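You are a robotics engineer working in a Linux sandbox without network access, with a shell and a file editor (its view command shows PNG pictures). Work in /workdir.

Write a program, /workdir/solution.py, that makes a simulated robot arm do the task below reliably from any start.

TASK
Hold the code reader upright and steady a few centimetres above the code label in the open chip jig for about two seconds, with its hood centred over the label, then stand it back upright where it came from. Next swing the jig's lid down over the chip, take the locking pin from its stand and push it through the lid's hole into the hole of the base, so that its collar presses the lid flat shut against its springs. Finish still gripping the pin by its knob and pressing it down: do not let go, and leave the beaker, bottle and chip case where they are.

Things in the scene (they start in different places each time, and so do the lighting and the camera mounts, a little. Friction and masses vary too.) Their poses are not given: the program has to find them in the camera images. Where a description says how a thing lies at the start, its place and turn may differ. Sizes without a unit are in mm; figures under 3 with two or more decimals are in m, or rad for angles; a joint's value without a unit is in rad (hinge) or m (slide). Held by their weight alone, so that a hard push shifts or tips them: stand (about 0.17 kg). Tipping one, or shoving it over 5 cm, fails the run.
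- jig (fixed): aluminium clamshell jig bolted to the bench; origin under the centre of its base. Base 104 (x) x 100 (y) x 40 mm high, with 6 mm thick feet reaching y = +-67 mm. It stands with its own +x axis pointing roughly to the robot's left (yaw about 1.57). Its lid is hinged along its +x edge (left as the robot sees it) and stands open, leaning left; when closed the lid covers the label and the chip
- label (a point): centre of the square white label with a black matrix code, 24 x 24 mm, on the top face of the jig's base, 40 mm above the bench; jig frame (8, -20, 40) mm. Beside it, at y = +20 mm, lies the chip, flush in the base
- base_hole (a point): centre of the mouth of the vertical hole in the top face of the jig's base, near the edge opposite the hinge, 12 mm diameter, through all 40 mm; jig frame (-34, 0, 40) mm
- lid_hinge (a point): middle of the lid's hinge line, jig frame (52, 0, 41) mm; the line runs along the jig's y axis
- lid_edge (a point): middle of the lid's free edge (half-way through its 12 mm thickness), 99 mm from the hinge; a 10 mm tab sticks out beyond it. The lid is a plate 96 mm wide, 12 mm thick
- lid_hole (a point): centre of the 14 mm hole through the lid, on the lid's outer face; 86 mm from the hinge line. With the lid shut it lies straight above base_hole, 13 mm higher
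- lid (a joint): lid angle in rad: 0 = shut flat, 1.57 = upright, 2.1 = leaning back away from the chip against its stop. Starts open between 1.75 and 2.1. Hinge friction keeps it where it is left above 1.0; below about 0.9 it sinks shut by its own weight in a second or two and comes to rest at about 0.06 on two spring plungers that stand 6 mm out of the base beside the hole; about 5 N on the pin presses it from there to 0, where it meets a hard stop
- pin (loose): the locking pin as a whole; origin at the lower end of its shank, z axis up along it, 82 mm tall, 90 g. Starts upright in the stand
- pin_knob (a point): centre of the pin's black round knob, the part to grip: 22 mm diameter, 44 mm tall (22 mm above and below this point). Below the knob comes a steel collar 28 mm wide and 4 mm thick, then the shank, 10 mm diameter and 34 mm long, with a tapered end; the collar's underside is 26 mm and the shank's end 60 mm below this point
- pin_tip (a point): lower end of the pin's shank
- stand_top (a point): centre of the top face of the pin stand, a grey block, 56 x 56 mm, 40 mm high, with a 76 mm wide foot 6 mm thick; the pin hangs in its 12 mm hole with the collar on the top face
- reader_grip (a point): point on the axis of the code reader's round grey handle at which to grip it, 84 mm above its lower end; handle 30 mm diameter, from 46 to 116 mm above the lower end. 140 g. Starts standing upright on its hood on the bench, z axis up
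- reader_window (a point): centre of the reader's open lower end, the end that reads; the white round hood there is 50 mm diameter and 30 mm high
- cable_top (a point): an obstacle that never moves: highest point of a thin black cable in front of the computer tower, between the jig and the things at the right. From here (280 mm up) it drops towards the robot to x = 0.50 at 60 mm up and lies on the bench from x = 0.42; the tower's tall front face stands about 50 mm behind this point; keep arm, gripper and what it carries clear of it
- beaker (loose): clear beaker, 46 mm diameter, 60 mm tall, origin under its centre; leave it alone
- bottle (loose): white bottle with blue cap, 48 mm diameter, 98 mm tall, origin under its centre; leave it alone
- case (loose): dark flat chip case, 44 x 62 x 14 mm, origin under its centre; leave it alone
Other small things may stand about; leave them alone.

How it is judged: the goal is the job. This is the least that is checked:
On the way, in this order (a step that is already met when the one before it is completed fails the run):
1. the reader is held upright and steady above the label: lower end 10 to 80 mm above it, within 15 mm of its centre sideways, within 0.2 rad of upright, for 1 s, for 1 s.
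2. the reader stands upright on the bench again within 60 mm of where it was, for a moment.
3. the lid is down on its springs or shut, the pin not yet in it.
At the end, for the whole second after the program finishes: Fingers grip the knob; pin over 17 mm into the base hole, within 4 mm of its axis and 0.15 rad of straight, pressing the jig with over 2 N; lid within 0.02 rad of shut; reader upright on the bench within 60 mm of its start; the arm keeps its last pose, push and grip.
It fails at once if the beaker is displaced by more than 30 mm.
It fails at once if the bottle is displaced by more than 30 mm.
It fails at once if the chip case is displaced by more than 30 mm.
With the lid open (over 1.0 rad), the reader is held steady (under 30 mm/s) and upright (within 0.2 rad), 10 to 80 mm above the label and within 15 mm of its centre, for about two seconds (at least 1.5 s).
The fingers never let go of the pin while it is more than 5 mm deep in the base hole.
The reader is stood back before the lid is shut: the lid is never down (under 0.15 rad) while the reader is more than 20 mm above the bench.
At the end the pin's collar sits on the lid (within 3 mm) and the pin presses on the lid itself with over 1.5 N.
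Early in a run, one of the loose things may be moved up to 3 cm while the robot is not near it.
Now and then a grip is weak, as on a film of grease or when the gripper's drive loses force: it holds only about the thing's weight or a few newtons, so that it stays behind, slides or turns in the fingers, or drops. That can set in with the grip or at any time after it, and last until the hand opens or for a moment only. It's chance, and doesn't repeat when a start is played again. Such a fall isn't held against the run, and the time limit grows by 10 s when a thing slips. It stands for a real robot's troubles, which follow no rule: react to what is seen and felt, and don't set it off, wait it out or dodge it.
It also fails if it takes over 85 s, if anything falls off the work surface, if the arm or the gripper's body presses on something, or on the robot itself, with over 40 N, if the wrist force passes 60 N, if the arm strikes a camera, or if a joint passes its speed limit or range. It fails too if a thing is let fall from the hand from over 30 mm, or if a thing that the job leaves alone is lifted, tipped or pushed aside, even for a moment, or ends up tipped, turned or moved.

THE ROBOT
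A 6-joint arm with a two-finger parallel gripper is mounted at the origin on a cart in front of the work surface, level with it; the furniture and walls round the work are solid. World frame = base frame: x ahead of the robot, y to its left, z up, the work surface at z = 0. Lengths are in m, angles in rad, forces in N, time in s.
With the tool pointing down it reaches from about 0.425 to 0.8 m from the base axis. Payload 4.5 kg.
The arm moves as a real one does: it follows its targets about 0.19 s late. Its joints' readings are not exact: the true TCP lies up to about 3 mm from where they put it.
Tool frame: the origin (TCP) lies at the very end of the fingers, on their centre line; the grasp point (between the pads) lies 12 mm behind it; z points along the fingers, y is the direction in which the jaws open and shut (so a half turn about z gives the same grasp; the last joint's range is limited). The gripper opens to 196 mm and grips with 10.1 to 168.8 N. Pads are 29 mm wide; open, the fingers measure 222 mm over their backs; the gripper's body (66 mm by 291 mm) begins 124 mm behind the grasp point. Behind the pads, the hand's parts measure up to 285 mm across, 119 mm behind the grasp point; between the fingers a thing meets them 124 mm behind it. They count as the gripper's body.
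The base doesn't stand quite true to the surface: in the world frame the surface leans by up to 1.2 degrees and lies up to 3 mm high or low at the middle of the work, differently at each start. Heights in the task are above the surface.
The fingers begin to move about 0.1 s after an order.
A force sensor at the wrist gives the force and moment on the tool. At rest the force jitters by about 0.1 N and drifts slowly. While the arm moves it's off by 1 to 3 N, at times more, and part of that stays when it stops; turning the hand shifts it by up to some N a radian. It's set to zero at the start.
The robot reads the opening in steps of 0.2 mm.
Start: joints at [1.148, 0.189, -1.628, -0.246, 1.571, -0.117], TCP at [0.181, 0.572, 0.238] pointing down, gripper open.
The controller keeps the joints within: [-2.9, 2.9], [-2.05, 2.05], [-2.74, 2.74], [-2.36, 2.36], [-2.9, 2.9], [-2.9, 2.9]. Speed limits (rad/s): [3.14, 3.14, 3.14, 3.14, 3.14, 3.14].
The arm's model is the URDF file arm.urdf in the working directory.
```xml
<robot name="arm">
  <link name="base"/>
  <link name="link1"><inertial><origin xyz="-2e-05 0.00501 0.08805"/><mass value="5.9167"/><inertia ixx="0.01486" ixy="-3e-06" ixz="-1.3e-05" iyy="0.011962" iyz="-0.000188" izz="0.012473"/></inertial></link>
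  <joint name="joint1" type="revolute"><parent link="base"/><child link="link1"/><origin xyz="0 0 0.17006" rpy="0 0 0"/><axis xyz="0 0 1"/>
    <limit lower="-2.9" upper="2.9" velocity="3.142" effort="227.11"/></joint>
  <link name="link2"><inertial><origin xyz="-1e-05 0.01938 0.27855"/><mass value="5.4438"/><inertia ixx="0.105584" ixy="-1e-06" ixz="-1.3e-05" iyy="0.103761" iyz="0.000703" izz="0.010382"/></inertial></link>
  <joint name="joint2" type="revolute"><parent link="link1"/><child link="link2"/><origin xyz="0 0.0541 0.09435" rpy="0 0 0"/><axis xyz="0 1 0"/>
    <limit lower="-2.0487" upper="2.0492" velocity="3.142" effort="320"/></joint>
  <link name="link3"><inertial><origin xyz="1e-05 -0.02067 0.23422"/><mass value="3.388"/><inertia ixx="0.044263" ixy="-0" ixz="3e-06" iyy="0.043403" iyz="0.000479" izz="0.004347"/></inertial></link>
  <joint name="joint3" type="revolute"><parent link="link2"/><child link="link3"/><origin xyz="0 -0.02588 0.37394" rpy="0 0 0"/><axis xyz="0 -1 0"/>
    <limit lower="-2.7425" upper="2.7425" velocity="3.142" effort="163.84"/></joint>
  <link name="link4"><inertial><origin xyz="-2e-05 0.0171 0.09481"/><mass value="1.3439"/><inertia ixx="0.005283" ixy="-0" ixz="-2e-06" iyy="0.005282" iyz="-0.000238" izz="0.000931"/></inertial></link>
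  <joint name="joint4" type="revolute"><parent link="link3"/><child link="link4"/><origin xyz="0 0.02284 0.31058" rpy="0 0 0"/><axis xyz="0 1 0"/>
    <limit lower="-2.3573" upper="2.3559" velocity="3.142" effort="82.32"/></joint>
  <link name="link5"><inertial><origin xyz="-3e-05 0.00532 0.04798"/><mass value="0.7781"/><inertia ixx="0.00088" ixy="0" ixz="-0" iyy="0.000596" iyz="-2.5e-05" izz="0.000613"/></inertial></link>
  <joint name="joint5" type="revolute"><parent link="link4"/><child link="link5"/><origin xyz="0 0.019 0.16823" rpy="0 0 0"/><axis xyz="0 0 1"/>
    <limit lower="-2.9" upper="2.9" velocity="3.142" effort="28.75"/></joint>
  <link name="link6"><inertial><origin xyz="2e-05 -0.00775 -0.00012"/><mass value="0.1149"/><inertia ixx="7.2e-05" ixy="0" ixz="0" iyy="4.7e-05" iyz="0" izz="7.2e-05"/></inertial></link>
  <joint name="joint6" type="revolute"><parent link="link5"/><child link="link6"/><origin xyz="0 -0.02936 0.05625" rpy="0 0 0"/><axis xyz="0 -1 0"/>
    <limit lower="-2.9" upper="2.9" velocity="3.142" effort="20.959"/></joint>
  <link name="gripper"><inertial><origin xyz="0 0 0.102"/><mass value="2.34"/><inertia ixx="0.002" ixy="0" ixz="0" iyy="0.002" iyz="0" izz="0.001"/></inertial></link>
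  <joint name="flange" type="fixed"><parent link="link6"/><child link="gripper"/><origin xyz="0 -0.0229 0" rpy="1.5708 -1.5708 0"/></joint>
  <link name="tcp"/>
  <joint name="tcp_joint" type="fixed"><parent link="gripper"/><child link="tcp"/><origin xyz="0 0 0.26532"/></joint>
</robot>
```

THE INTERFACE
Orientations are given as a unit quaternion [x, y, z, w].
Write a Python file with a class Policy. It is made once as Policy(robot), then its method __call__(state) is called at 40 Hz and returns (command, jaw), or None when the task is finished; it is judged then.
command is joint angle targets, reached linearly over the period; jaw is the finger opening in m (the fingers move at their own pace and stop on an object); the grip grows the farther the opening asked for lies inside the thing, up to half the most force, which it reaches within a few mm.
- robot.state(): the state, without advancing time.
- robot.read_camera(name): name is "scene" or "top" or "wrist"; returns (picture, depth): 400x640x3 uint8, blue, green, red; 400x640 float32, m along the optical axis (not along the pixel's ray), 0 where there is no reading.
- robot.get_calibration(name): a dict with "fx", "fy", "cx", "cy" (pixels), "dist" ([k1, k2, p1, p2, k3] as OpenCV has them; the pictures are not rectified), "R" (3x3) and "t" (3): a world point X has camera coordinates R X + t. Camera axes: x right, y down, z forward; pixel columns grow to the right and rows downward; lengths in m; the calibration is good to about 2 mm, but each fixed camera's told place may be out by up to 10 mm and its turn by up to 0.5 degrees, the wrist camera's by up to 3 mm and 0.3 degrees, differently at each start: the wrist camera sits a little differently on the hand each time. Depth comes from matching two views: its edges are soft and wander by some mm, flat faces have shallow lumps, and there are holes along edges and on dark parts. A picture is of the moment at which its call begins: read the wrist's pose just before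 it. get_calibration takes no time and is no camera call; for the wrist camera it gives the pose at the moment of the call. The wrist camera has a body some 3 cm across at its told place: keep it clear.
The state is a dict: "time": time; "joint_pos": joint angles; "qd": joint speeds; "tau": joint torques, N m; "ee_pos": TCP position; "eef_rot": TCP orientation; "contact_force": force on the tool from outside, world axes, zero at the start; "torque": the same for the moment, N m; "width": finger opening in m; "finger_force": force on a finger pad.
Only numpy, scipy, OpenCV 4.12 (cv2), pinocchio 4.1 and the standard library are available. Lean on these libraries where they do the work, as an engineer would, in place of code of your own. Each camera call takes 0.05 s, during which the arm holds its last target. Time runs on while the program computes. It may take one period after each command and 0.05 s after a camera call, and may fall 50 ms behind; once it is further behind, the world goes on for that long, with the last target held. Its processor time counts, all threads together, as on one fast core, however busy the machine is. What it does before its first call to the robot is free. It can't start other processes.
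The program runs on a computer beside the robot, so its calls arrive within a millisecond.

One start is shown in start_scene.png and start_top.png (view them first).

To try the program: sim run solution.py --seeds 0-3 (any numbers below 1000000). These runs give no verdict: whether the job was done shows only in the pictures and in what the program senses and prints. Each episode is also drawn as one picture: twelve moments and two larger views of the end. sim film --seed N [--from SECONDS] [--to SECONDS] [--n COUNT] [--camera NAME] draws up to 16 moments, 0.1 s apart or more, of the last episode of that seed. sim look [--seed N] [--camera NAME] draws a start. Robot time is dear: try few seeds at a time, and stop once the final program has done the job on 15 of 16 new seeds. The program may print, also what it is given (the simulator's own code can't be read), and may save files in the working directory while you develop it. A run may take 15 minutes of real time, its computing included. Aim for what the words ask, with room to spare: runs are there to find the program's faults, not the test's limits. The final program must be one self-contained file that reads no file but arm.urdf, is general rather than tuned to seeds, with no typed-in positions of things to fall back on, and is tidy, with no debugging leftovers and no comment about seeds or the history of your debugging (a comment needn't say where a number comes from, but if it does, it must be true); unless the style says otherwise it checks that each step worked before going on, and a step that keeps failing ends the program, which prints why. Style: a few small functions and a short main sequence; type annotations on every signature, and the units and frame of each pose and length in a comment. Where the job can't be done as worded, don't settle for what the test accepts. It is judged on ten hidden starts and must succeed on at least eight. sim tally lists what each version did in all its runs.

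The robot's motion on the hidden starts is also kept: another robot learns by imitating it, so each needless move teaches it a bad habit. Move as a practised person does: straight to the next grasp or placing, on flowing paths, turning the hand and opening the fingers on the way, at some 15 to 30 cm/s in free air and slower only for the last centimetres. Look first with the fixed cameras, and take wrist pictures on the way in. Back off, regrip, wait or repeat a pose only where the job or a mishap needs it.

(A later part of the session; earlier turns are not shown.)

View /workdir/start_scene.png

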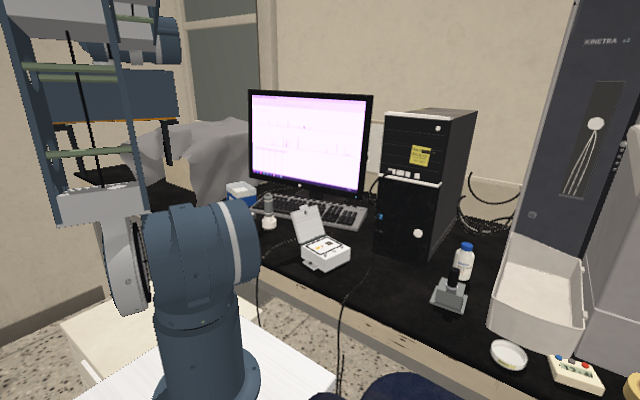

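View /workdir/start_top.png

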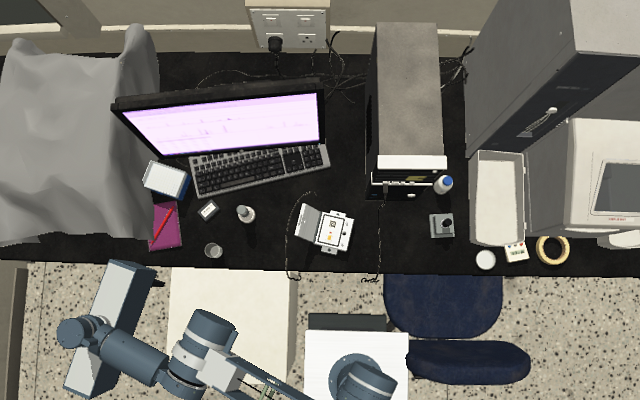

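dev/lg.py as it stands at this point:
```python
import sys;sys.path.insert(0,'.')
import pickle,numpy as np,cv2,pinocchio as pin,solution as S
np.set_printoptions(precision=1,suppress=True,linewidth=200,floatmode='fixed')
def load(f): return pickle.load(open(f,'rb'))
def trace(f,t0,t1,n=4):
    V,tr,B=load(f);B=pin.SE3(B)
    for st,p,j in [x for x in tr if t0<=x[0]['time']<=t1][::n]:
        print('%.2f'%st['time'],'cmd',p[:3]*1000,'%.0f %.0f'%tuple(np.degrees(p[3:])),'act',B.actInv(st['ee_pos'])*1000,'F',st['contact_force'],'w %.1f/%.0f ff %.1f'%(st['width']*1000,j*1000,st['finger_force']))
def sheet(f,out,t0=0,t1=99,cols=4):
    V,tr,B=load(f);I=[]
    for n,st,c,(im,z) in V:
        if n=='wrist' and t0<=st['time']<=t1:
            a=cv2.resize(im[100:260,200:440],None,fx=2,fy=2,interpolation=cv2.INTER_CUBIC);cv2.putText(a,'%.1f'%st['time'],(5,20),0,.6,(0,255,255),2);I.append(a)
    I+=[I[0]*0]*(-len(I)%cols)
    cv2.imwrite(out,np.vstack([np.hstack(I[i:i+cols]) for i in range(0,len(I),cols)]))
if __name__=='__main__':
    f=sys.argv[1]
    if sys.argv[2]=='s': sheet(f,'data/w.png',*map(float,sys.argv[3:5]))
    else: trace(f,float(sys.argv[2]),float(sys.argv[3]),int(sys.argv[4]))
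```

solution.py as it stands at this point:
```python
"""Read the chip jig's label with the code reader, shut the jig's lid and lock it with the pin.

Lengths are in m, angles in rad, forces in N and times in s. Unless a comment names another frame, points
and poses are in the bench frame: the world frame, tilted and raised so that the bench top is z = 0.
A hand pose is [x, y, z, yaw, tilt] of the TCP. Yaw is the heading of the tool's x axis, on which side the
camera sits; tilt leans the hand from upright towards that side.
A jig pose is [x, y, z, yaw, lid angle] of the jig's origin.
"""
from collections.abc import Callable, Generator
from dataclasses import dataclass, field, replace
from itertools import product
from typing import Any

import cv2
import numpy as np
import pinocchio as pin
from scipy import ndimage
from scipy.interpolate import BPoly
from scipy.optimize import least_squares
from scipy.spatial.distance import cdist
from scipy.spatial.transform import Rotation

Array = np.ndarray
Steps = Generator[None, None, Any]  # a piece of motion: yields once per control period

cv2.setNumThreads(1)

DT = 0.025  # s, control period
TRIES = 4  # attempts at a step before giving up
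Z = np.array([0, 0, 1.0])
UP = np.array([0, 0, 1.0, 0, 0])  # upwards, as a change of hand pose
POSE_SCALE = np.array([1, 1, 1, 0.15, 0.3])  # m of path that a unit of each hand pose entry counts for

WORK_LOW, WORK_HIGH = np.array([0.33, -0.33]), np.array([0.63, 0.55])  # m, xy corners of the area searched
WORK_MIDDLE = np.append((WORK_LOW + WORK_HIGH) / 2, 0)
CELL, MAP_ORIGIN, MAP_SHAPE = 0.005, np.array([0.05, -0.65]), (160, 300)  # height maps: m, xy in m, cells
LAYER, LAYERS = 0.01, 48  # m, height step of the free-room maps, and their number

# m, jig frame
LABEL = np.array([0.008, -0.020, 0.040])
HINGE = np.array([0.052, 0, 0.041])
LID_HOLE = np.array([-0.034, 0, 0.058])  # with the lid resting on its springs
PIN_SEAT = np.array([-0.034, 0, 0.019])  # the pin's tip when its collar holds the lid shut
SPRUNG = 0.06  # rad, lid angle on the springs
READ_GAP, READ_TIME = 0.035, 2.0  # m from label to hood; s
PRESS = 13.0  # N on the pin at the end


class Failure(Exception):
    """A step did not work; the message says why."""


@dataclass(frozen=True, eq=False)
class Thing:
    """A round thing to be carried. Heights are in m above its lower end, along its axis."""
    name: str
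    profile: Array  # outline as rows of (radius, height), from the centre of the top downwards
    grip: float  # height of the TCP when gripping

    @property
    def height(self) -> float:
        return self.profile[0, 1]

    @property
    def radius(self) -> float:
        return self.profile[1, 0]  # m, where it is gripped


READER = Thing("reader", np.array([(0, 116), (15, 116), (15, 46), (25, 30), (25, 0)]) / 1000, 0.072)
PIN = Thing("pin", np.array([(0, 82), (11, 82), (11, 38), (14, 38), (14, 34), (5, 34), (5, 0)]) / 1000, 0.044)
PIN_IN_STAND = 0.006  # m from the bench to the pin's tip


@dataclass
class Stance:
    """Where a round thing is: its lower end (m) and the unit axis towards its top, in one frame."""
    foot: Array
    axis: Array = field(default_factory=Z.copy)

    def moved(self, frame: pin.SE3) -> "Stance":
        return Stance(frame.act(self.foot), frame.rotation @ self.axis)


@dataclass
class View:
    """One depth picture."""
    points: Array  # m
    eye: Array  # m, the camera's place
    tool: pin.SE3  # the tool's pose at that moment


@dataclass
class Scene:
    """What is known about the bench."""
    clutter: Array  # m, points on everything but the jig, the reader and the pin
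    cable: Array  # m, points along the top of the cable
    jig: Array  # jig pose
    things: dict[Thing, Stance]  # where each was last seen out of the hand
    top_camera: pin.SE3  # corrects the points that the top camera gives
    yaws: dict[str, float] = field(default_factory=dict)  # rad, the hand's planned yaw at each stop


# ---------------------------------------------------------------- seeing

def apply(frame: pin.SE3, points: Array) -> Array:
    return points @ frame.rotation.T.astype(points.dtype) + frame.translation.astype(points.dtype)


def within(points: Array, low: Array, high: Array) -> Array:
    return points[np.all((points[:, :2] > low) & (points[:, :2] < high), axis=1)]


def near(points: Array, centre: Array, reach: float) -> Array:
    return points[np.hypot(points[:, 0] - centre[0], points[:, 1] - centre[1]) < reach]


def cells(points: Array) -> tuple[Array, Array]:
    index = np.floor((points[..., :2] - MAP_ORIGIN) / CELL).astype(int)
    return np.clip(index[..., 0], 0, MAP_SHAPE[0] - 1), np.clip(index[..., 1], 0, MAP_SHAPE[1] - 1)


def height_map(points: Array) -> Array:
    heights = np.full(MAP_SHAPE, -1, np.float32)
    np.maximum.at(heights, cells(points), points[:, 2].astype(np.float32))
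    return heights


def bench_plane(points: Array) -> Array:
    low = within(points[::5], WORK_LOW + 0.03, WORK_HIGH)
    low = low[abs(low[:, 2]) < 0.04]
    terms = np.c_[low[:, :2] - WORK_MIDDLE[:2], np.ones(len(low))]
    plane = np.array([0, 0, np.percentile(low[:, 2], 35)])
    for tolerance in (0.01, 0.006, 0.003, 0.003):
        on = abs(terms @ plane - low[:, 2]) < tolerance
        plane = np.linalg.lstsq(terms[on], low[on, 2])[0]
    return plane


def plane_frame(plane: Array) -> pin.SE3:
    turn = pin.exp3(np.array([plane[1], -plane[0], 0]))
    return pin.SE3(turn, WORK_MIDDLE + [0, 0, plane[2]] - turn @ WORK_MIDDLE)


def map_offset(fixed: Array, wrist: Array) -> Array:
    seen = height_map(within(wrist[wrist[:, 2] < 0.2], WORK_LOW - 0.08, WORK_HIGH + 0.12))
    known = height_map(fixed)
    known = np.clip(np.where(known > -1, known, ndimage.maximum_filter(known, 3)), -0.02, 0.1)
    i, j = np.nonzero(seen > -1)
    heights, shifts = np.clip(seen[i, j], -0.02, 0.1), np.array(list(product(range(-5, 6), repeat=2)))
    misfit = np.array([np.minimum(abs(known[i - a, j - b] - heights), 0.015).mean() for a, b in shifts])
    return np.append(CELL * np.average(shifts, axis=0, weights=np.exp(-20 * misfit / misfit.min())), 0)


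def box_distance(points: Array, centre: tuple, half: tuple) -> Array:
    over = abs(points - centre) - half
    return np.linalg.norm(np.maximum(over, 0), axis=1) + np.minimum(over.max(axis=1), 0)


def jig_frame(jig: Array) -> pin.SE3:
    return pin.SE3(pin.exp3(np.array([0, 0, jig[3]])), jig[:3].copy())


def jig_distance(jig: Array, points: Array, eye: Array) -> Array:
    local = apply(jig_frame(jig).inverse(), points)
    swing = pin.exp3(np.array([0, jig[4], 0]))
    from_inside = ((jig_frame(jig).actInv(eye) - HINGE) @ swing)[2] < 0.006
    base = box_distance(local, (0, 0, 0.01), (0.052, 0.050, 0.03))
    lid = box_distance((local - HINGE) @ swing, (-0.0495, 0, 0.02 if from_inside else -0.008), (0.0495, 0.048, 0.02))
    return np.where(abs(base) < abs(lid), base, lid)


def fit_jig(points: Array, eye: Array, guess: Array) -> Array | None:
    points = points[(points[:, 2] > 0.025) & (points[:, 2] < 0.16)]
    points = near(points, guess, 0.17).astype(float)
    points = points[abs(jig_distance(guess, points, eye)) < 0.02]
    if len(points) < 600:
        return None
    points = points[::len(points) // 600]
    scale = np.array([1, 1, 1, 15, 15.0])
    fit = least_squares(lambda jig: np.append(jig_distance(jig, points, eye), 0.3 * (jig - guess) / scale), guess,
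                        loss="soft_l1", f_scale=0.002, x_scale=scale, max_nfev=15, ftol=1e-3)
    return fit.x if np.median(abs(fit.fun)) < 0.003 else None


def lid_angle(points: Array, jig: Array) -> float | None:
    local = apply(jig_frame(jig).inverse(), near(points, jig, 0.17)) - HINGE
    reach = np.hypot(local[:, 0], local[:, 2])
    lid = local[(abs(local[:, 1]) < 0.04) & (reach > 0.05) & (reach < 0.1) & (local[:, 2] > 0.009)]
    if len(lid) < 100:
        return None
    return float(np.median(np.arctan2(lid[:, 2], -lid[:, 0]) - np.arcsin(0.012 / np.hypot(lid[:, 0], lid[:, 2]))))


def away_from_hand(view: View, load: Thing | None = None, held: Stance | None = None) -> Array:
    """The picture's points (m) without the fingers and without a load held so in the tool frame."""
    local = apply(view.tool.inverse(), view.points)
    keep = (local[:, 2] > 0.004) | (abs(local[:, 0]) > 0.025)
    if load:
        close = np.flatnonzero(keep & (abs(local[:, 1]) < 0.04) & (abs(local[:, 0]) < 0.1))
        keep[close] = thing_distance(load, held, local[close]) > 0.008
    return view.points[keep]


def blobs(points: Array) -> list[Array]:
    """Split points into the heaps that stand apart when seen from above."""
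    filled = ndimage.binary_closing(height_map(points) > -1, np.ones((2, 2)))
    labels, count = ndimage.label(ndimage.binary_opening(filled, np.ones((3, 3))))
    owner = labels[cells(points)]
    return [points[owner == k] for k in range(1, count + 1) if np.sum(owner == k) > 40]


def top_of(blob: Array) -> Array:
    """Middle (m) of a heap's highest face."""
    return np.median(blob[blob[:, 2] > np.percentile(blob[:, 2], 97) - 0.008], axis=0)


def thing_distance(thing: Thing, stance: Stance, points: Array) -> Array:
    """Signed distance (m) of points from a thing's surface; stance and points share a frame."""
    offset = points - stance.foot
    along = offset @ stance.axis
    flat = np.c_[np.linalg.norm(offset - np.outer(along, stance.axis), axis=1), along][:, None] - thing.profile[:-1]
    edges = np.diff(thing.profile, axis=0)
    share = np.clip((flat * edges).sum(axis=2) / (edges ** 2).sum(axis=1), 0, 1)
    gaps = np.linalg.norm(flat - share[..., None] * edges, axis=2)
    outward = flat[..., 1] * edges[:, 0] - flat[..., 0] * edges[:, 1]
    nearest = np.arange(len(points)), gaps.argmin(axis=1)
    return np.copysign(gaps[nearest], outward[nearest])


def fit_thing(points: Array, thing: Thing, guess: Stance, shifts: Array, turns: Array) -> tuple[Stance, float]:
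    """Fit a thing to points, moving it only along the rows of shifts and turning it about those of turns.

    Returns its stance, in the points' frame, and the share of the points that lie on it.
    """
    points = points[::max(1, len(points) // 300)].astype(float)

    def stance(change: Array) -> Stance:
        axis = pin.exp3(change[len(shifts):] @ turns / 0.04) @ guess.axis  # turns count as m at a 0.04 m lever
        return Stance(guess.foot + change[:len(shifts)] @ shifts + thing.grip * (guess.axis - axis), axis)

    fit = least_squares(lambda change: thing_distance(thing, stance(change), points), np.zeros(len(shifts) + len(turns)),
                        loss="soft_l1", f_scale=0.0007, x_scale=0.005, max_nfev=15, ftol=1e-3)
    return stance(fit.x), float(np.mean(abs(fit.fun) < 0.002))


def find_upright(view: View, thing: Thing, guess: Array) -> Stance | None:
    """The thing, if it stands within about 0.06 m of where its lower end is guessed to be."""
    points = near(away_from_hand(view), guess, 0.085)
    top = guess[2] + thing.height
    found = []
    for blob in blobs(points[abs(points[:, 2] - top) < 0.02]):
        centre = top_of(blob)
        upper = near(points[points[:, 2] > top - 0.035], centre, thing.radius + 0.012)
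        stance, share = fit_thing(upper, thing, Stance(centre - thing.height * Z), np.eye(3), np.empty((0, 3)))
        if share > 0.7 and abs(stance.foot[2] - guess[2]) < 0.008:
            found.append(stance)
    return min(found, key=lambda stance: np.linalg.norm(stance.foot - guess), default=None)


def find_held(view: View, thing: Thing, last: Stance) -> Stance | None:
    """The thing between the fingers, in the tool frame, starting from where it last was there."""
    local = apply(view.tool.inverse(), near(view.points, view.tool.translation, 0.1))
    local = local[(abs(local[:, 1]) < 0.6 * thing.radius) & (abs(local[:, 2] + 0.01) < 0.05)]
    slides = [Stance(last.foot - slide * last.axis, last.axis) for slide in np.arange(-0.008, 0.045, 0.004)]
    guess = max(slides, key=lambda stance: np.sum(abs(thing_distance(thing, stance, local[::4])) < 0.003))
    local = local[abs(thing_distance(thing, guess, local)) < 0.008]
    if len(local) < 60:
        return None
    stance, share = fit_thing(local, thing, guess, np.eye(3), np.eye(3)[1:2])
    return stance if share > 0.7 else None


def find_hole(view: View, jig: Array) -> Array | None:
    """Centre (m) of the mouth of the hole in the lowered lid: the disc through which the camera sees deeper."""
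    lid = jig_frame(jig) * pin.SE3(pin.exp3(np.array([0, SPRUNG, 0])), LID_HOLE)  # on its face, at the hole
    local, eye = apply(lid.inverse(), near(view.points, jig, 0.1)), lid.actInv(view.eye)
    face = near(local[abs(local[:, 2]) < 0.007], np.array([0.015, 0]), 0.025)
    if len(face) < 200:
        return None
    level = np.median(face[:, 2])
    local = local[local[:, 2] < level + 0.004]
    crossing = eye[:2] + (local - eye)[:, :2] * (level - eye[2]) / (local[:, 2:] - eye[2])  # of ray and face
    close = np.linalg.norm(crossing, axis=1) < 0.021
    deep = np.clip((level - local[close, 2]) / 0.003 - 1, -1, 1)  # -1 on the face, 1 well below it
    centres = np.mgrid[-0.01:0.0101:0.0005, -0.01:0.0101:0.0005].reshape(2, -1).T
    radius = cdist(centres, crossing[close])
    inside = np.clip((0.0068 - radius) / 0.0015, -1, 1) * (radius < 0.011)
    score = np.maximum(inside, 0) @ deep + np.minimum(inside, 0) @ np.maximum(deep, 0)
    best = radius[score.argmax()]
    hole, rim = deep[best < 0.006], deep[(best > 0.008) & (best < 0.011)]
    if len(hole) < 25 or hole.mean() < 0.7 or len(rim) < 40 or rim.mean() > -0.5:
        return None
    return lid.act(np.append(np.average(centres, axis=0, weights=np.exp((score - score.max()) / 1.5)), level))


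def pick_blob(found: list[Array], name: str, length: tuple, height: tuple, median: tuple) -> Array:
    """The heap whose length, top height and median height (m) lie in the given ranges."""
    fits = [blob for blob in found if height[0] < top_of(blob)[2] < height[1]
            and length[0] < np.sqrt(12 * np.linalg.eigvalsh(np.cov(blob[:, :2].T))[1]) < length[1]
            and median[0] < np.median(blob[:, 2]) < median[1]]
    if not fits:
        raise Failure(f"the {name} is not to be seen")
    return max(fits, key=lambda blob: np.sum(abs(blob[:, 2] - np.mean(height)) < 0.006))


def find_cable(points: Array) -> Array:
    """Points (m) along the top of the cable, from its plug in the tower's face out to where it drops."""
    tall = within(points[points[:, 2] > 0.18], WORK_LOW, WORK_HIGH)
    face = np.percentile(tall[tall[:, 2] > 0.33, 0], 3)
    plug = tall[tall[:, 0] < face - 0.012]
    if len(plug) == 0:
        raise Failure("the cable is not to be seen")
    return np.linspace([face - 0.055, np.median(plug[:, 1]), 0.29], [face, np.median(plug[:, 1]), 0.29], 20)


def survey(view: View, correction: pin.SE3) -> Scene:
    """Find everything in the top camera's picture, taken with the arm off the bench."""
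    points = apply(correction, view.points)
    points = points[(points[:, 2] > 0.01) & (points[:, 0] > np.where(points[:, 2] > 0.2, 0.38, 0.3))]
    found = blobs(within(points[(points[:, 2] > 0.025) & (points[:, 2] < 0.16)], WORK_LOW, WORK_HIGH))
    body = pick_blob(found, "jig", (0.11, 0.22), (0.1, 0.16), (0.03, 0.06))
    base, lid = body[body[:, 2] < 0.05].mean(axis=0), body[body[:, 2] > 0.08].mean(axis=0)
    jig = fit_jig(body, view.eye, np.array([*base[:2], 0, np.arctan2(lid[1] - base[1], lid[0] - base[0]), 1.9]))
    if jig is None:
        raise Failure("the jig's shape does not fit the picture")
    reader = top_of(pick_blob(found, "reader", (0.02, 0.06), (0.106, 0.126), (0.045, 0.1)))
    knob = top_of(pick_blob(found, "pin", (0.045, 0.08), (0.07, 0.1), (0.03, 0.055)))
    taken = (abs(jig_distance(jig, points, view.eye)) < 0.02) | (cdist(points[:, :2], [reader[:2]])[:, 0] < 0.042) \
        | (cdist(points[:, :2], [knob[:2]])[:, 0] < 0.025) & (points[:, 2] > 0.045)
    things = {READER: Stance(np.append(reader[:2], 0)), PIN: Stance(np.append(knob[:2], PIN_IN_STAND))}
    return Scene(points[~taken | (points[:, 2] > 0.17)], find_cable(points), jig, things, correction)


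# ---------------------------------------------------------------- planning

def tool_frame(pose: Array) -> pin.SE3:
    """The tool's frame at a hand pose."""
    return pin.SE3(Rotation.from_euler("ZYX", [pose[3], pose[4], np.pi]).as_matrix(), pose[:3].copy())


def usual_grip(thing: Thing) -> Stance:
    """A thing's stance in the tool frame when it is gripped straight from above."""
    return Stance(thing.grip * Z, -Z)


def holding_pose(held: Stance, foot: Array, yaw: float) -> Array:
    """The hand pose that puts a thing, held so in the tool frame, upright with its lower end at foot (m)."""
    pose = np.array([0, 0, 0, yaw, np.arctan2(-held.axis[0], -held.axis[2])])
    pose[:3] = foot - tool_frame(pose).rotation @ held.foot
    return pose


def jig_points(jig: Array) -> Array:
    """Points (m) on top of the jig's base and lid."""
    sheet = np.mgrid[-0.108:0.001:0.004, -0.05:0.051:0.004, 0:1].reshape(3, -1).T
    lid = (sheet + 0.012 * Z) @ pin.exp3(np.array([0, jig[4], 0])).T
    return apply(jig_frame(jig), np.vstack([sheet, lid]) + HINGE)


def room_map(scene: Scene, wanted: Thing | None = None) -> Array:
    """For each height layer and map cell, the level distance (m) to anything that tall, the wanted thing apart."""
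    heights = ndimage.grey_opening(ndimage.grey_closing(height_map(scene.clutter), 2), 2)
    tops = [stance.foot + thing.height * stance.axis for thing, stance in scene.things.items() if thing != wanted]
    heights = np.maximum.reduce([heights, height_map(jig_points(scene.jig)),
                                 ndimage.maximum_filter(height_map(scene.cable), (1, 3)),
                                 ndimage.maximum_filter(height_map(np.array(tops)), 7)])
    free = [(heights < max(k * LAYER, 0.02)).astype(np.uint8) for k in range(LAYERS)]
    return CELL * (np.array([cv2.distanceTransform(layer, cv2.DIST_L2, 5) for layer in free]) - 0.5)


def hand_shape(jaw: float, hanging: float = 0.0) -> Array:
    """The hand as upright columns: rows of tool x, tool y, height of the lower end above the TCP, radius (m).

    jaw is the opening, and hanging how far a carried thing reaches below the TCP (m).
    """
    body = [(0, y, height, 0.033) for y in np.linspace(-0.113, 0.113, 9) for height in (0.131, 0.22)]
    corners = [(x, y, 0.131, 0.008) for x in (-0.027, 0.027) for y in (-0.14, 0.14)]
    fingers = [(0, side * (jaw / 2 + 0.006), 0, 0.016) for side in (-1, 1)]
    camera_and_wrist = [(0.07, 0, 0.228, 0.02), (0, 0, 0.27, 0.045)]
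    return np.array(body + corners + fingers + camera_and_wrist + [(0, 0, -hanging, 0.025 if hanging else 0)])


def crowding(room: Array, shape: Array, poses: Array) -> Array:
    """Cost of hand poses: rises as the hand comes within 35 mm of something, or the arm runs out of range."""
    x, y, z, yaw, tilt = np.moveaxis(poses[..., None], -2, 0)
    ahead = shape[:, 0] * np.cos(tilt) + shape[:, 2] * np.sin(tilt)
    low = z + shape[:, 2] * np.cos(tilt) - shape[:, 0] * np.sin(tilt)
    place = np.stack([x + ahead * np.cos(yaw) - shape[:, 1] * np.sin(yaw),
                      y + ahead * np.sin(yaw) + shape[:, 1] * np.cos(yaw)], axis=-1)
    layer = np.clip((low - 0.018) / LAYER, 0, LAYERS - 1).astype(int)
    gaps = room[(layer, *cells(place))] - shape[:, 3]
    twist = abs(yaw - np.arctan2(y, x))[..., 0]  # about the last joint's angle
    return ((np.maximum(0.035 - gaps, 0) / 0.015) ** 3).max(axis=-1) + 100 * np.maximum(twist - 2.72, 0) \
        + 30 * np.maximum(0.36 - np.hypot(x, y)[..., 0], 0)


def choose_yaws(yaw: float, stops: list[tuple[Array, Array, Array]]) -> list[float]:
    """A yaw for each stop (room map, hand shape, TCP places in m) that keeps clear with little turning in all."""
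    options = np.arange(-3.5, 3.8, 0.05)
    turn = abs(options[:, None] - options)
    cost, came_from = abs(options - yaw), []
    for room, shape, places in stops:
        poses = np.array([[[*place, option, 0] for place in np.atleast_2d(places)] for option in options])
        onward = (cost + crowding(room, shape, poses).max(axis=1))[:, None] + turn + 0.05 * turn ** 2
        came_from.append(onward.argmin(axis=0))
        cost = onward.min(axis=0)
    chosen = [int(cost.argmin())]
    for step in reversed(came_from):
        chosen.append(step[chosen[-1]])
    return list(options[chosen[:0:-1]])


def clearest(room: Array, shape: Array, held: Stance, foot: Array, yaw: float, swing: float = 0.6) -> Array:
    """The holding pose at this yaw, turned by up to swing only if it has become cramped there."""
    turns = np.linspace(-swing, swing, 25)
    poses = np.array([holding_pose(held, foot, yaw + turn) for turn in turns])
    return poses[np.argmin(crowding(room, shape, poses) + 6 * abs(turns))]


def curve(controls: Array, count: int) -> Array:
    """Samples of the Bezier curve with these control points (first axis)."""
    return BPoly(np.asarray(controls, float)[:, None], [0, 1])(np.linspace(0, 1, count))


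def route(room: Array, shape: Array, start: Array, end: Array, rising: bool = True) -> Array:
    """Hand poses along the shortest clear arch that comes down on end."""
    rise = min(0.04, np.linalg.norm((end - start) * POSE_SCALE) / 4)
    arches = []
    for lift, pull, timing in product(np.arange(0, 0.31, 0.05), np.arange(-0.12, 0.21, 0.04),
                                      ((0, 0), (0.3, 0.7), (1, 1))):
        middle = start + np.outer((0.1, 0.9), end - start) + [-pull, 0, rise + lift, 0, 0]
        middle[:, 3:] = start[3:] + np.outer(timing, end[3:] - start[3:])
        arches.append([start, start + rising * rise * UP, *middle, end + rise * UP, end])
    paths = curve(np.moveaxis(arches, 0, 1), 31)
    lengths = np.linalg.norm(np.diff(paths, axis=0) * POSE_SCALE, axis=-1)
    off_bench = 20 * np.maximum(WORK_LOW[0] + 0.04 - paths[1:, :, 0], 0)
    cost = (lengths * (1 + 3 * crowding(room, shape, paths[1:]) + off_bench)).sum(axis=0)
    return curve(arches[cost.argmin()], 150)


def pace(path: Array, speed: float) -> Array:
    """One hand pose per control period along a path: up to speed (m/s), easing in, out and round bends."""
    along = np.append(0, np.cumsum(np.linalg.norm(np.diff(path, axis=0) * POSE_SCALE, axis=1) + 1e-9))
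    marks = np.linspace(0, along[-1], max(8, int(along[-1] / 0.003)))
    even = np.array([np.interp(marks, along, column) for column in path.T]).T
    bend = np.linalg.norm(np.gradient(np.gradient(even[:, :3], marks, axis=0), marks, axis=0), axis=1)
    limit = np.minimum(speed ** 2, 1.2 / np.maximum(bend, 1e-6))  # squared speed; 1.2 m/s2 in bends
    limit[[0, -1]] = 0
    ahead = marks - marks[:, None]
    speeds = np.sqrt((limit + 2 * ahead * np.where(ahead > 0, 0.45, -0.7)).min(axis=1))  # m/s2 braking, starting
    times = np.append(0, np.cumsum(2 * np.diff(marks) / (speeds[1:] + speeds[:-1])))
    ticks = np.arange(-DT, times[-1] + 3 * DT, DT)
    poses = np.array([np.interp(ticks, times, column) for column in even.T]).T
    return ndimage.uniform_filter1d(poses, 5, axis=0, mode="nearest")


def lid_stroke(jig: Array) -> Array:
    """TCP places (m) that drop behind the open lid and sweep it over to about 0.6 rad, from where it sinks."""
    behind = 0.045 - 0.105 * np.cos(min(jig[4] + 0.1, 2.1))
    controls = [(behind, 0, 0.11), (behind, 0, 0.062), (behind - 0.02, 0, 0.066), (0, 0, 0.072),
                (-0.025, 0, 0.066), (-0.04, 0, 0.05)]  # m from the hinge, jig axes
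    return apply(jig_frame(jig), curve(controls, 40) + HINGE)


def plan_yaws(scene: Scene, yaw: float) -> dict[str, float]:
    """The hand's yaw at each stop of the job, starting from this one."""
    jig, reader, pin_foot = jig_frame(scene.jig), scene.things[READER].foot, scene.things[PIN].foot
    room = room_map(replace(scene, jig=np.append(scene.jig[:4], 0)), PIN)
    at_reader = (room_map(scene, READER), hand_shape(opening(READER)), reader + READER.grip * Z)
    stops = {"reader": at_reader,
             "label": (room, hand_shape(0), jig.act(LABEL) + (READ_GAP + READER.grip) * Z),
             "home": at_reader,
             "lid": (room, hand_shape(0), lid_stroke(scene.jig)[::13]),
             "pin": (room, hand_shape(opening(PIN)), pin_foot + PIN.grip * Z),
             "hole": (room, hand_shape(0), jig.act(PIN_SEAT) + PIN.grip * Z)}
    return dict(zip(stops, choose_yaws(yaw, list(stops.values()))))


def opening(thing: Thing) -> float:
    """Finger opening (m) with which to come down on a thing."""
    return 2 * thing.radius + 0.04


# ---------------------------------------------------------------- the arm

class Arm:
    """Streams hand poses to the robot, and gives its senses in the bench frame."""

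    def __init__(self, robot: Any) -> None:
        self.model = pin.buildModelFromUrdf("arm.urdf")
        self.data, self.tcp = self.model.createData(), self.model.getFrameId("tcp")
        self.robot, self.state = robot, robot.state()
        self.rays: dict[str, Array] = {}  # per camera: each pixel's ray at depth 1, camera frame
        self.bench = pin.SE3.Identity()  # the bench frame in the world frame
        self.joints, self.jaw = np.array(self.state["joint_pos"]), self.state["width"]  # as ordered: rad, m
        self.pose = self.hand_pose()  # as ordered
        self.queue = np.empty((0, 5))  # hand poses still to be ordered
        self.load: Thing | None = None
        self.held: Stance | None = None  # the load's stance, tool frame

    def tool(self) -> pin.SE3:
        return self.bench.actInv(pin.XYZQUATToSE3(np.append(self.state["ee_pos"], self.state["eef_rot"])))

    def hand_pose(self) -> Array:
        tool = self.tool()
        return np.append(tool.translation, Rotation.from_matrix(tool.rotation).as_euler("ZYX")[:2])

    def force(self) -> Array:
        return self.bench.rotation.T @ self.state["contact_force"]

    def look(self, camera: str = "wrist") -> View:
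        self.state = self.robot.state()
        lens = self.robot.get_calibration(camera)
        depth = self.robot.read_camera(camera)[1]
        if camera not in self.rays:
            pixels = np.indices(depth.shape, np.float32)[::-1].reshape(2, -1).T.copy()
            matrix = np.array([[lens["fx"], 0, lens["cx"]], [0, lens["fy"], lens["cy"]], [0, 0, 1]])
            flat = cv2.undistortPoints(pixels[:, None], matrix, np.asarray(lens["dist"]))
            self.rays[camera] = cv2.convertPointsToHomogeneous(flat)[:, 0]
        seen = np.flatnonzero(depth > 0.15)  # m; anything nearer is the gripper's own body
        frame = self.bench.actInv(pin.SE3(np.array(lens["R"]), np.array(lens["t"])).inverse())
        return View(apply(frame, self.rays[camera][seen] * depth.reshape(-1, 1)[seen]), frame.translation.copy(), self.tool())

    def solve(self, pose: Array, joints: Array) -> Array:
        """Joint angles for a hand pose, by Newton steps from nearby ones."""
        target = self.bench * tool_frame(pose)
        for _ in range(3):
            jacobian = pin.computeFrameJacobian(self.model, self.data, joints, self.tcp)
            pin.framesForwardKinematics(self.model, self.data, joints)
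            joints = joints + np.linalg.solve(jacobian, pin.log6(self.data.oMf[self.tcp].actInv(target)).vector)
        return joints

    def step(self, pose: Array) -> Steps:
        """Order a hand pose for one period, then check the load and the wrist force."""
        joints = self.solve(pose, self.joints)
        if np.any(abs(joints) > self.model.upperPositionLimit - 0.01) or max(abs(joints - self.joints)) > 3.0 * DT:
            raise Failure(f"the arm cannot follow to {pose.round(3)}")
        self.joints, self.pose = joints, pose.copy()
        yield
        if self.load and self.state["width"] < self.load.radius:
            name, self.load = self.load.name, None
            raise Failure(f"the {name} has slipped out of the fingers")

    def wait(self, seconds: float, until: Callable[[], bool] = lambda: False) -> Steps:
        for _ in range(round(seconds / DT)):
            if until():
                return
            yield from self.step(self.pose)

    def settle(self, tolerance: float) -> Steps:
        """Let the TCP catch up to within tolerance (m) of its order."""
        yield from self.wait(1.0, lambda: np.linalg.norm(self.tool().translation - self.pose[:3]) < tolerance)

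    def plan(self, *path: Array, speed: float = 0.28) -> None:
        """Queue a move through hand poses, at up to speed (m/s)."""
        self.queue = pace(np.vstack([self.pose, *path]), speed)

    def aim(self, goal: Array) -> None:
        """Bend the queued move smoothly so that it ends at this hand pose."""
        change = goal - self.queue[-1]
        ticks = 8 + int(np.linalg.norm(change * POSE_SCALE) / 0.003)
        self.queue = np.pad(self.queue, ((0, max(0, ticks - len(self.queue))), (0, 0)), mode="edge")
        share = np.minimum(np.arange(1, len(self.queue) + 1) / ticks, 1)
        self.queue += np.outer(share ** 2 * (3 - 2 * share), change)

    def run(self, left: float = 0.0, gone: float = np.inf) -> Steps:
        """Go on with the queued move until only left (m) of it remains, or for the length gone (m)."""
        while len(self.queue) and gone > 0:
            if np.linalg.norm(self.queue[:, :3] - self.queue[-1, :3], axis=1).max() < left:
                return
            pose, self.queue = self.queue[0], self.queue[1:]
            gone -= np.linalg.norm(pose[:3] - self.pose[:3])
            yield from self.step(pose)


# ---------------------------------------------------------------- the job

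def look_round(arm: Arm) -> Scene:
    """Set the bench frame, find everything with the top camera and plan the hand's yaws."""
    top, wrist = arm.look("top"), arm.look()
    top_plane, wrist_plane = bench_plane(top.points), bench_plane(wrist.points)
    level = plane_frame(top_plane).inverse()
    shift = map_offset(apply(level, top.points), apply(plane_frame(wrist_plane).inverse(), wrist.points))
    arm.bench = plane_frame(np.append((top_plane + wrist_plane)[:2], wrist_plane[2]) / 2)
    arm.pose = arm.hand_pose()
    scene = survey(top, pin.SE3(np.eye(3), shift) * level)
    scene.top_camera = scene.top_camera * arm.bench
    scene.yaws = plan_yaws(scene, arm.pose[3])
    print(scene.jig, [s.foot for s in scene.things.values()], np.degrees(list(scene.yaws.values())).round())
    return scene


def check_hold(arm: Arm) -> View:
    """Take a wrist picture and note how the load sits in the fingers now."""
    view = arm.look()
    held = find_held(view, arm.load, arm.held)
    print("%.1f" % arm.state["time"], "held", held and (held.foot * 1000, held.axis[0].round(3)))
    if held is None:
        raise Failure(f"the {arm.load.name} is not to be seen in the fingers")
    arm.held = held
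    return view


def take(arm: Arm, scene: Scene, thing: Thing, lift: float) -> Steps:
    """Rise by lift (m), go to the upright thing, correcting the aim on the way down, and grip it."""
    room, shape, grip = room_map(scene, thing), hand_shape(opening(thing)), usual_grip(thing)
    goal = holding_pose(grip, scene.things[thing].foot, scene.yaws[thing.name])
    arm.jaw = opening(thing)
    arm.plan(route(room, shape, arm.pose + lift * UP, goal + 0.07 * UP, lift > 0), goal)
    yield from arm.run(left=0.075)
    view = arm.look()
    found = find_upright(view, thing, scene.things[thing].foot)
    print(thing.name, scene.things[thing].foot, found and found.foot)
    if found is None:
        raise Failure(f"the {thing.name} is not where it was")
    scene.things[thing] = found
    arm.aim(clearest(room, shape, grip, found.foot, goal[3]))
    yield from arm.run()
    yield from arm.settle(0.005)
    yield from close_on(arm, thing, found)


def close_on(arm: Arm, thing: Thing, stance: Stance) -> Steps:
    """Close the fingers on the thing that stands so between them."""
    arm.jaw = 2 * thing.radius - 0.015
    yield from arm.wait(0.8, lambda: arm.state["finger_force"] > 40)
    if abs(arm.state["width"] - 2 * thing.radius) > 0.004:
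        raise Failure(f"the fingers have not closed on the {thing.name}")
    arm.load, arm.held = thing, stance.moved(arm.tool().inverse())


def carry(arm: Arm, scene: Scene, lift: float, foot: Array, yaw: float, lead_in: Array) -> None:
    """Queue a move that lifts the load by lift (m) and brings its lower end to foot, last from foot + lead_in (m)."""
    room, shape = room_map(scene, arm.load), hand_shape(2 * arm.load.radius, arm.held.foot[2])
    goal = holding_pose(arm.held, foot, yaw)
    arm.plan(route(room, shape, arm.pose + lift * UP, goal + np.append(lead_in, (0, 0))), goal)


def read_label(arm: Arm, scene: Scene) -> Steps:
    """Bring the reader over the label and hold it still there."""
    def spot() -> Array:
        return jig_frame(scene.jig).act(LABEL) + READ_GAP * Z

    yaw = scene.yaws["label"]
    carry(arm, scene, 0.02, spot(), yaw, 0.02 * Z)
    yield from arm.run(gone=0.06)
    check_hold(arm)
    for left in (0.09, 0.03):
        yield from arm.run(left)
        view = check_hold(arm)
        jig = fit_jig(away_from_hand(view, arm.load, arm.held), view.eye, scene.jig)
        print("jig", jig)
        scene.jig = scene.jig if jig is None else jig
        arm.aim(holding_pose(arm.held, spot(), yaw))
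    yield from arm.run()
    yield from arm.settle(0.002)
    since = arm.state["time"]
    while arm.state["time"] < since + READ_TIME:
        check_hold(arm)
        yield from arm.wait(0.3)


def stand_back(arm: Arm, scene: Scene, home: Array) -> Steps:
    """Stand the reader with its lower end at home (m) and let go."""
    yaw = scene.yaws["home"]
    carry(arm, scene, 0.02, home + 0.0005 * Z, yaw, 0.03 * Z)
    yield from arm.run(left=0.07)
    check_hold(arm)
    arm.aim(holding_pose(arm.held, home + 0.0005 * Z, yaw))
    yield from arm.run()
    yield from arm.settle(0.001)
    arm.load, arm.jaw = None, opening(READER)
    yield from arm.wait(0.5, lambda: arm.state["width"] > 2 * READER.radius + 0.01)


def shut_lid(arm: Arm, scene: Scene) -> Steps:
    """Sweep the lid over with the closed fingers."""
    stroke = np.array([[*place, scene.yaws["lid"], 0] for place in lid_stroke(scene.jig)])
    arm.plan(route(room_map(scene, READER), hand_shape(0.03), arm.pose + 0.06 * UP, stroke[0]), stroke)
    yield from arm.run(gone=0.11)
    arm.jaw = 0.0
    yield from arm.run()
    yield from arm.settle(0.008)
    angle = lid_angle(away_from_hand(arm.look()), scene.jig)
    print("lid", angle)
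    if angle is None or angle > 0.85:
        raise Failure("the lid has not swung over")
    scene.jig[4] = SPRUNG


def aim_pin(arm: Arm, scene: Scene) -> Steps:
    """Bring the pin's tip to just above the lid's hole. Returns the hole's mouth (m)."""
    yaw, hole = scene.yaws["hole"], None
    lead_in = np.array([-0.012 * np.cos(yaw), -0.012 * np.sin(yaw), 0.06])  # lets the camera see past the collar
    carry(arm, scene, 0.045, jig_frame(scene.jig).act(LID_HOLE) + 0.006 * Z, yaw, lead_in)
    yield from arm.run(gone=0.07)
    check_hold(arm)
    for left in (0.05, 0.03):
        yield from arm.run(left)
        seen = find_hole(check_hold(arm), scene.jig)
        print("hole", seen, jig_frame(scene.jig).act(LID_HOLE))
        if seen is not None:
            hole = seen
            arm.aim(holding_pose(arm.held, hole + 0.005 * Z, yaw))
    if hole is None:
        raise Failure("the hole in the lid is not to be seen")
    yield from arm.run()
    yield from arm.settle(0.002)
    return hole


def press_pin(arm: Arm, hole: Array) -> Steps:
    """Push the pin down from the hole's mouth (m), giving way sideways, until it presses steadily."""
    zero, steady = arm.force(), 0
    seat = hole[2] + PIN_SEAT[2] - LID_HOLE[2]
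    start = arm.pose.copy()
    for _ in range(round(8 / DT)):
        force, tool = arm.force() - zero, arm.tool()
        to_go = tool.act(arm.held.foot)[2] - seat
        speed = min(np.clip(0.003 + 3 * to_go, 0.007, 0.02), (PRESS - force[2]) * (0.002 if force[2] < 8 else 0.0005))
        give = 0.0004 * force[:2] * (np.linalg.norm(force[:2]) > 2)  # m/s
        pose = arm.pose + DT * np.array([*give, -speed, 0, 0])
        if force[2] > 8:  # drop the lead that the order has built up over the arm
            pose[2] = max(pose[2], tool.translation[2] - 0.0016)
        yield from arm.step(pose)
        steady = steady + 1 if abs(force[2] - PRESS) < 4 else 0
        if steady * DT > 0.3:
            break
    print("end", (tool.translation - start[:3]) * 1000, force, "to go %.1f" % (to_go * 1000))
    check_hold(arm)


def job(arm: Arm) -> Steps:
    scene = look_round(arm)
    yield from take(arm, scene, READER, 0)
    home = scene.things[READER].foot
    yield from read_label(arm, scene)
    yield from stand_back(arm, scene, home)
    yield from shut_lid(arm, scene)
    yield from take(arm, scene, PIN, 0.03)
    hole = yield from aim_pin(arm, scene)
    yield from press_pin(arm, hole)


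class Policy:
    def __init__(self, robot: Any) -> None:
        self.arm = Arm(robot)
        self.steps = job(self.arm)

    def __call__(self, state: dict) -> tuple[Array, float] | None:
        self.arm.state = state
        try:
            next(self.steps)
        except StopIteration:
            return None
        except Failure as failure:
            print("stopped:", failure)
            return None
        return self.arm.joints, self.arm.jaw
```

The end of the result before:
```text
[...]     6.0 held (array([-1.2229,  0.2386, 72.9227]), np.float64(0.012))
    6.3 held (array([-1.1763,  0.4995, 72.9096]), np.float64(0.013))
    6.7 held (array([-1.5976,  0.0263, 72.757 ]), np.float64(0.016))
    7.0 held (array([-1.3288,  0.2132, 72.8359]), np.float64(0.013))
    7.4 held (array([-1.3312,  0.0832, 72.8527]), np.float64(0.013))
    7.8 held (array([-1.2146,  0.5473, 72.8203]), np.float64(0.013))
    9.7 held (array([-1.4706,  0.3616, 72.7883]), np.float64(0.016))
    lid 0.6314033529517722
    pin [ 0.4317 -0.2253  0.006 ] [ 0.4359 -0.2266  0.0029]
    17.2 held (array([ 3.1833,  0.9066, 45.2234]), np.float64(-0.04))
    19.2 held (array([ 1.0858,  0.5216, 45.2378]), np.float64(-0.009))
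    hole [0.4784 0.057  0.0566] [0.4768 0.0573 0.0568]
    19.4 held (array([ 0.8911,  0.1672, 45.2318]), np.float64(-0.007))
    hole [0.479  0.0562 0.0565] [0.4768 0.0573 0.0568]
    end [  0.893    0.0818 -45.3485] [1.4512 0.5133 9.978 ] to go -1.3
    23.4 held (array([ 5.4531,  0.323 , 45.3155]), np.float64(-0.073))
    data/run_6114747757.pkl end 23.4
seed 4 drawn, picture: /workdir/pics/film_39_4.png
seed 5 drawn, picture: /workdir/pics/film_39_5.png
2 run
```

```bash
cd /workdir; python3 dev/lg.py data/run_6122353538.pkl 17.8 19.2 2; python3 dev/lg.py data/run_6122353538.pkl 21 25 6; cat > dev/h.py <<'E'
import sys;sys.path.insert(0,'dev')
from lg import *
import glob,time
class R:
    def state(s):return s.v[1]
    def get_calibration(s,n):return s.v[2]
    def read_camera(s,n):return s.v[3]
def views(f):
    V,tr,B=load(f);r=R();r.v=V[0];a=S.Arm(r);a.bench=pin.SE3(B)
    for v in V:
        r.v=v;yield v[0],v[1],a.look(v[0])
if __name__=='__main__':
  for f in sorted(glob.glob('data/run_*')):
    o=[[],[]]
    for n,st,v in views(f):
        if st['finger_force']>20:
            k=int(st['width']<.025);th=(S.READER,S.PIN)[k];t=time.time();h=S.find_held(v,th,S.usual_grip(th))
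            o[k].append('None' if h is None else '%.1f/%.1f/%.0f'%(h.foot[0]*1e3,h.foot[2]*1e3,h.axis[0]*1e3))
    print(*o[0][:3],'|',*o[1],' %.3f'%(time.time()-t))
E
python3 - <<'E'
s=open('/workdir/solution.py').read()
s=s.replace("""    local = local[abs(thing_distance(thing, guess, local)) < 0.008]
""","""    local = local[(abs(thing_distance(thing, guess, local)) < 0.008) & ((local - guess.foot) @ guess.axis > thing.profile[2, 1] + 0.002)]
""")
open('/workdir/solution.py','w').write(s)
E
python3 dev/h.py
```

```text
17.81 cmd [439.4 328.7  49.8] -34 0 act [440.2 328.0  58.2] F [1.3 2.0 0.3] w 62.0/62 ff 0.0
17.86 cmd [439.4 328.7  49.8] -34 0 act [440.1 328.0  55.4] F [ 0.9  2.2 -0.4] w 62.0/62 ff 0.0
17.91 cmd [439.4 328.7  49.8] -34 0 act [440.0 328.2  53.4] F [ 0.9  3.2 -0.7] w 62.0/7 ff 0.0
17.96 cmd [439.4 328.7  49.8] -34 0 act [439.9 328.3  52.2] F [ 1.3  2.7 -0.6] w 62.0/7 ff 0.0
18.01 cmd [439.4 328.7  49.8] -34 0 act [439.9 328.4  51.4] F [ 1.4  2.2 -0.3] w 60.5/7 ff 0.0
18.06 cmd [439.4 328.7  49.8] -34 0 act [439.8 328.5  50.9] F [1.1 2.1 0.4] w 52.9/7 ff 0.0
18.11 cmd [439.4 328.7  49.8] -34 0 act [439.8 328.6  50.6] F [1.5 2.3 0.2] w 43.3/7 ff 0.0
18.16 cmd [439.4 328.7  49.8] -34 0 act [439.7 328.6  50.4] F [ 1.2  2.3 -0.2] w 32.6/7 ff 0.0
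18.21 cmd [439.4 328.7  49.8] -34 0 act [439.7 328.7  50.3] F [ 3.1  1.1 -1.7] w 21.7/7 ff 6.1
18.26 cmd [439.4 328.7  50.3] -34 0 act [439.7 328.7  50.3] F [0.8 1.4 1.9] w 20.9/7 ff 84.4
18.31 cmd [439.4 328.7  51.5] -34 0 act [439.7 328.7  50.3] F [0.9 1.4 2.0] w 20.9/7 ff 84.4
18.36 cmd [439.4 328.7  54.0] -34 0 act [439.7 328.7  50.3] F [0.9 1.3 1.9] w 20.9/7 ff 84.4
18.41 cmd [439.4 328.7  58.2] -34 0 act [439.7 328.7  50.3] F [1.9 2.2 2.1] w 20.9/7 ff 84.4
18.46 cmd [439.4 328.7  64.3] -34 0 act [438.9 328.4  50.4] F [ 0.5  2.2 -1.8] w 21.2/7 ff 41.2
18.51 cmd [439.4 328.7  72.2] -34 0 act [438.3 328.0  51.6] F [ 1.5  1.8 -3.0] w 21.2/7 ff 37.8
18.56 cmd [439.4 328.7  81.8] -34 -0 act [438.3 328.0  54.8] F [-0.1  2.3 -2.5] w 21.2/7 ff 37.4
18.61 cmd [439.4 328.5  93.1] -34 -0 act [438.5 328.1  59.7] F [ 0.8  2.3 -2.3] w 21.2/7 ff 37.4
18.66 cmd [439.4 327.4 105.9] -34 -0 act [438.6 328.2  66.0] F [ 0.1  3.0 -2.6] w 21.2/7 ff 37.4
18.71 cmd [439.3 324.9 119.4] -34 -0 act [438.7 328.3  73.9] F [ 1.5  2.5 -2.8] w 21.2/7 ff 37.4
18.76 cmd [439.1 321.0 132.8] -34 -0 act [438.7 328.3  83.3] F [ 0.8  3.3 -1.8] w 21.2/7 ff 37.4
18.86 cmd [438.8 315.8 145.8] -34 -0 act [439.2 326.9 105.1] F [0.4 2.1 0.9] w 21.2/7 ff 37.4
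18.91 cmd [438.6 309.6 158.3] -34 -0 act [439.2 325.4 114.5] F [ 1.0  3.4 -0.7] w 21.2/7 ff 37.4
18.96 cmd [438.2 302.5 170.3] -34 -0 act [438.8 322.8 123.9] F [ 0.9  2.9 -1.9] w 21.2/7 ff 37.4
19.01 cmd [437.9 294.5 181.8] -34 -0 act [438.5 319.1 134.4] F [ 1.7  3.5 -1.8] w 21.2/7 ff 37.4
19.06 cmd [437.5 285.8 192.7] -33 -0 act [438.4 314.4 145.7] F [ 0.9  3.7 -1.9] w 21.2/7 ff 37.4
19.11 cmd [437.1 276.3 203.0] -33 -0 act [438.4 308.6 157.3] F [ 1.0  3.0 -2.6] w 21.2/7 ff 37.4
19.16 cmd [436.6 266.3 212.7] -33 -0 act [438.2 301.8 168.7] F [ 2.3  3.5 -1.2] w 21.2/7 ff 37.4
21.01 cmd [438.1  10.4 108.7] -29 1 act [436.8  11.5 115.9] F [ 0.4  2.4 -2.0] w 21.2/7 ff 37.4
21.16 cmd [438.1  10.4 108.7] -29 1 act [437.9  10.8 110.7] F [ 0.3  2.2 -0.7] w 21.2/7 ff 37.4
21.31 cmd [438.1  10.4 105.7] -29 1 act [438.3  10.5 109.1] F [ 1.0  2.2 -0.2] w 21.2/7 ff 37.4
21.46 cmd [438.1  10.4 102.7] -29 1 act [438.2  10.4 106.7] F [ 0.9  2.5 -0.6] w 21.2/7 ff 37.4
21.61 cmd [438.1  10.4  99.7] -29 1 act [438.2  10.4 103.7] F [ 0.4  2.3 -0.6] w 21.2/7 ff 37.4
21.76 cmd [438.1  10.4  96.7] -29 1 act [438.2  10.4 100.7] F [ 0.5  2.3 -0.4] w 21.2/7 ff 37.4
21.91 cmd [438.1  10.4  93.7] -29 1 act [438.2  10.4  97.7] F [ 0.5  2.1 -0.4] w 21.2/7 ff 37.4
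22.06 cmd [438.1  10.4  90.7] -29 1 act [438.1  10.4  94.7] F [ 1.3  3.0 -0.7] w 21.2/7 ff 37.4
22.21 cmd [438.1  10.4  87.7] -29 1 act [438.1  10.3  91.7] F [ 1.4  2.6 -1.2] w 21.2/7 ff 37.4
22.36 cmd [438.1  10.4  84.7] -29 1 act [438.1  10.4  88.7] F [ 1.4  2.6 -0.9] w 21.2/7 ff 37.4
22.51 cmd [438.1  10.4  81.7] -29 1 act [438.1  10.4  85.7] F [ 1.0  2.5 -0.7] w 21.2/7 ff 37.4
22.66 cmd [438.1  10.4  78.7] -29 1 act [438.1  10.4  82.7] F [ 0.8  2.4 -1.1] w 21.2/7 ff 37.4
22.81 cmd [438.1  10.3  75.7] -29 1 act [438.2  10.2  79.7] F [-0.8  0.2  0.2] w 21.2/7 ff 37.4
22.96 cmd [438.1  10.1  72.7] -29 1 act [438.1  10.1  76.7] F [ 0.6 -0.4 -0.3] w 21.2/7 ff 37.4
23.11 cmd [438.0  10.0  69.7] -29 1 act [438.1  10.0  73.7] F [0.1 0.3 0.1] w 21.2/7 ff 37.4
23.26 cmd [438.0   9.9  66.7] -29 1 act [438.0   9.9  70.7] F [0.1 0.7 0.3] w 21.2/7 ff 37.4
23.41 cmd [438.0   9.9  64.3] -29 1 act [438.2   9.8  67.9] F [-0.7  0.4  2.5] w 21.2/7 ff 37.4
23.56 cmd [437.9   9.8  63.0] -29 1 act [438.3   9.8  65.4] F [-0.3  0.9  2.9] w 21.2/7 ff 37.4
23.71 cmd [437.9   9.7  62.0] -29 1 act [438.2   9.7  63.8] F [-0.8  0.3  3.7] w 21.2/7 ff 37.4
23.86 cmd [437.8   9.6  60.9] -29 1 act [438.2   9.6  62.6] F [0.2 0.6 4.0] w 21.2/7 ff 37.4
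24.01 cmd [437.8   9.6  59.9] -29 1 act [438.1   9.7  61.5] F [0.1 1.4 4.1] w 21.2/7 ff 37.4
24.16 cmd [437.8   9.6  58.8] -29 1 act [438.0   9.7  60.3] F [0.7 1.2 4.1] w 21.2/7 ff 37.4
24.31 cmd [437.8   9.6  57.8] -29 1 act [437.9   9.7  59.2] F [0.6 1.7 4.2] w 21.2/7 ff 37.4
24.46 cmd [437.8   9.6  56.7] -29 1 act [437.9   9.7  58.2] F [0.8 2.0 3.9] w 21.2/7 ff 37.4
24.61 cmd [437.8   9.5  55.9] -29 1 act [438.1   9.6  57.3] F [-2.2  0.6  9.5] w 21.4/7 ff 38.3
24.76 cmd [437.5   9.4  56.0] -29 1 act [438.6   9.3  57.0] F [-3.3  0.3 14.8] w 21.4/7 ff 37.8
24.91 cmd [437.3   9.3  56.1] -29 1 act [438.6   9.3  57.0] F [-2.9  1.6 14.9] w 21.4/7 ff 37.4
-1.0/72.2/-3 -0.2/72.1/-9 -0.2/72.2/-9 | 0.4/48.5/-16 0.3/48.5/-18 -0.2/48.6/-7 0.2/48.5/-13  0.016
-0.7/72.2/-4 -0.4/72.3/-7 -0.3/72.2/-8 | -2.9/48.2/18 -1.8/48.1/-1 -1.8/48.2/3 -2.3/48.2/7  0.014
-1.3/72.9/-3 -2.0/72.9/4 -1.6/72.9/0 | 2.1/45.2/-29 1.9/45.2/-26 1.5/45.0/-20  0.009
0.1/72.5/-9 -1.0/72.6/2 -0.4/72.5/-5 | -0.0/44.6/-3 -0.4/44.6/0 0.3/44.7/-8  0.012
-0.5/72.6/-1 0.0/72.7/-10 0.4/72.8/-14 | 0.7/44.8/-16 0.7/44.7/-17 1.3/44.8/-22  0.011
-2.5/73.2/-8 -3.0/73.1/-2 -2.8/73.0/-3 | -0.6/44.9/0 -1.3/44.8/10 -1.1/44.9/10  0.011
-0.7/72.7/-10 0.2/72.9/-17 -0.6/72.8/-9 | 0.0/44.8/-9 -1.0/44.6/3 -0.4/44.7/-0  0.012
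-0.3/72.3/-9 -0.5/72.3/-9 -0.3/72.2/-11 | 0.2/44.4/-9 0.2/44.4/-8 -0.3/44.4/0  0.014
-0.9/72.8/7 -0.7/72.9/8 -0.5/72.9/6 | 1.9/45.1/-20 1.0/45.2/-7 0.4/45.1/0 0.8/45.0/-7  0.011
1.2/72.8/-6 1.0/72.9/-4 0.5/72.9/1 | 0.2/45.0/2 0.3/45.1/1 0.9/45.0/-10 -0.4/38.5/-5  0.015
```

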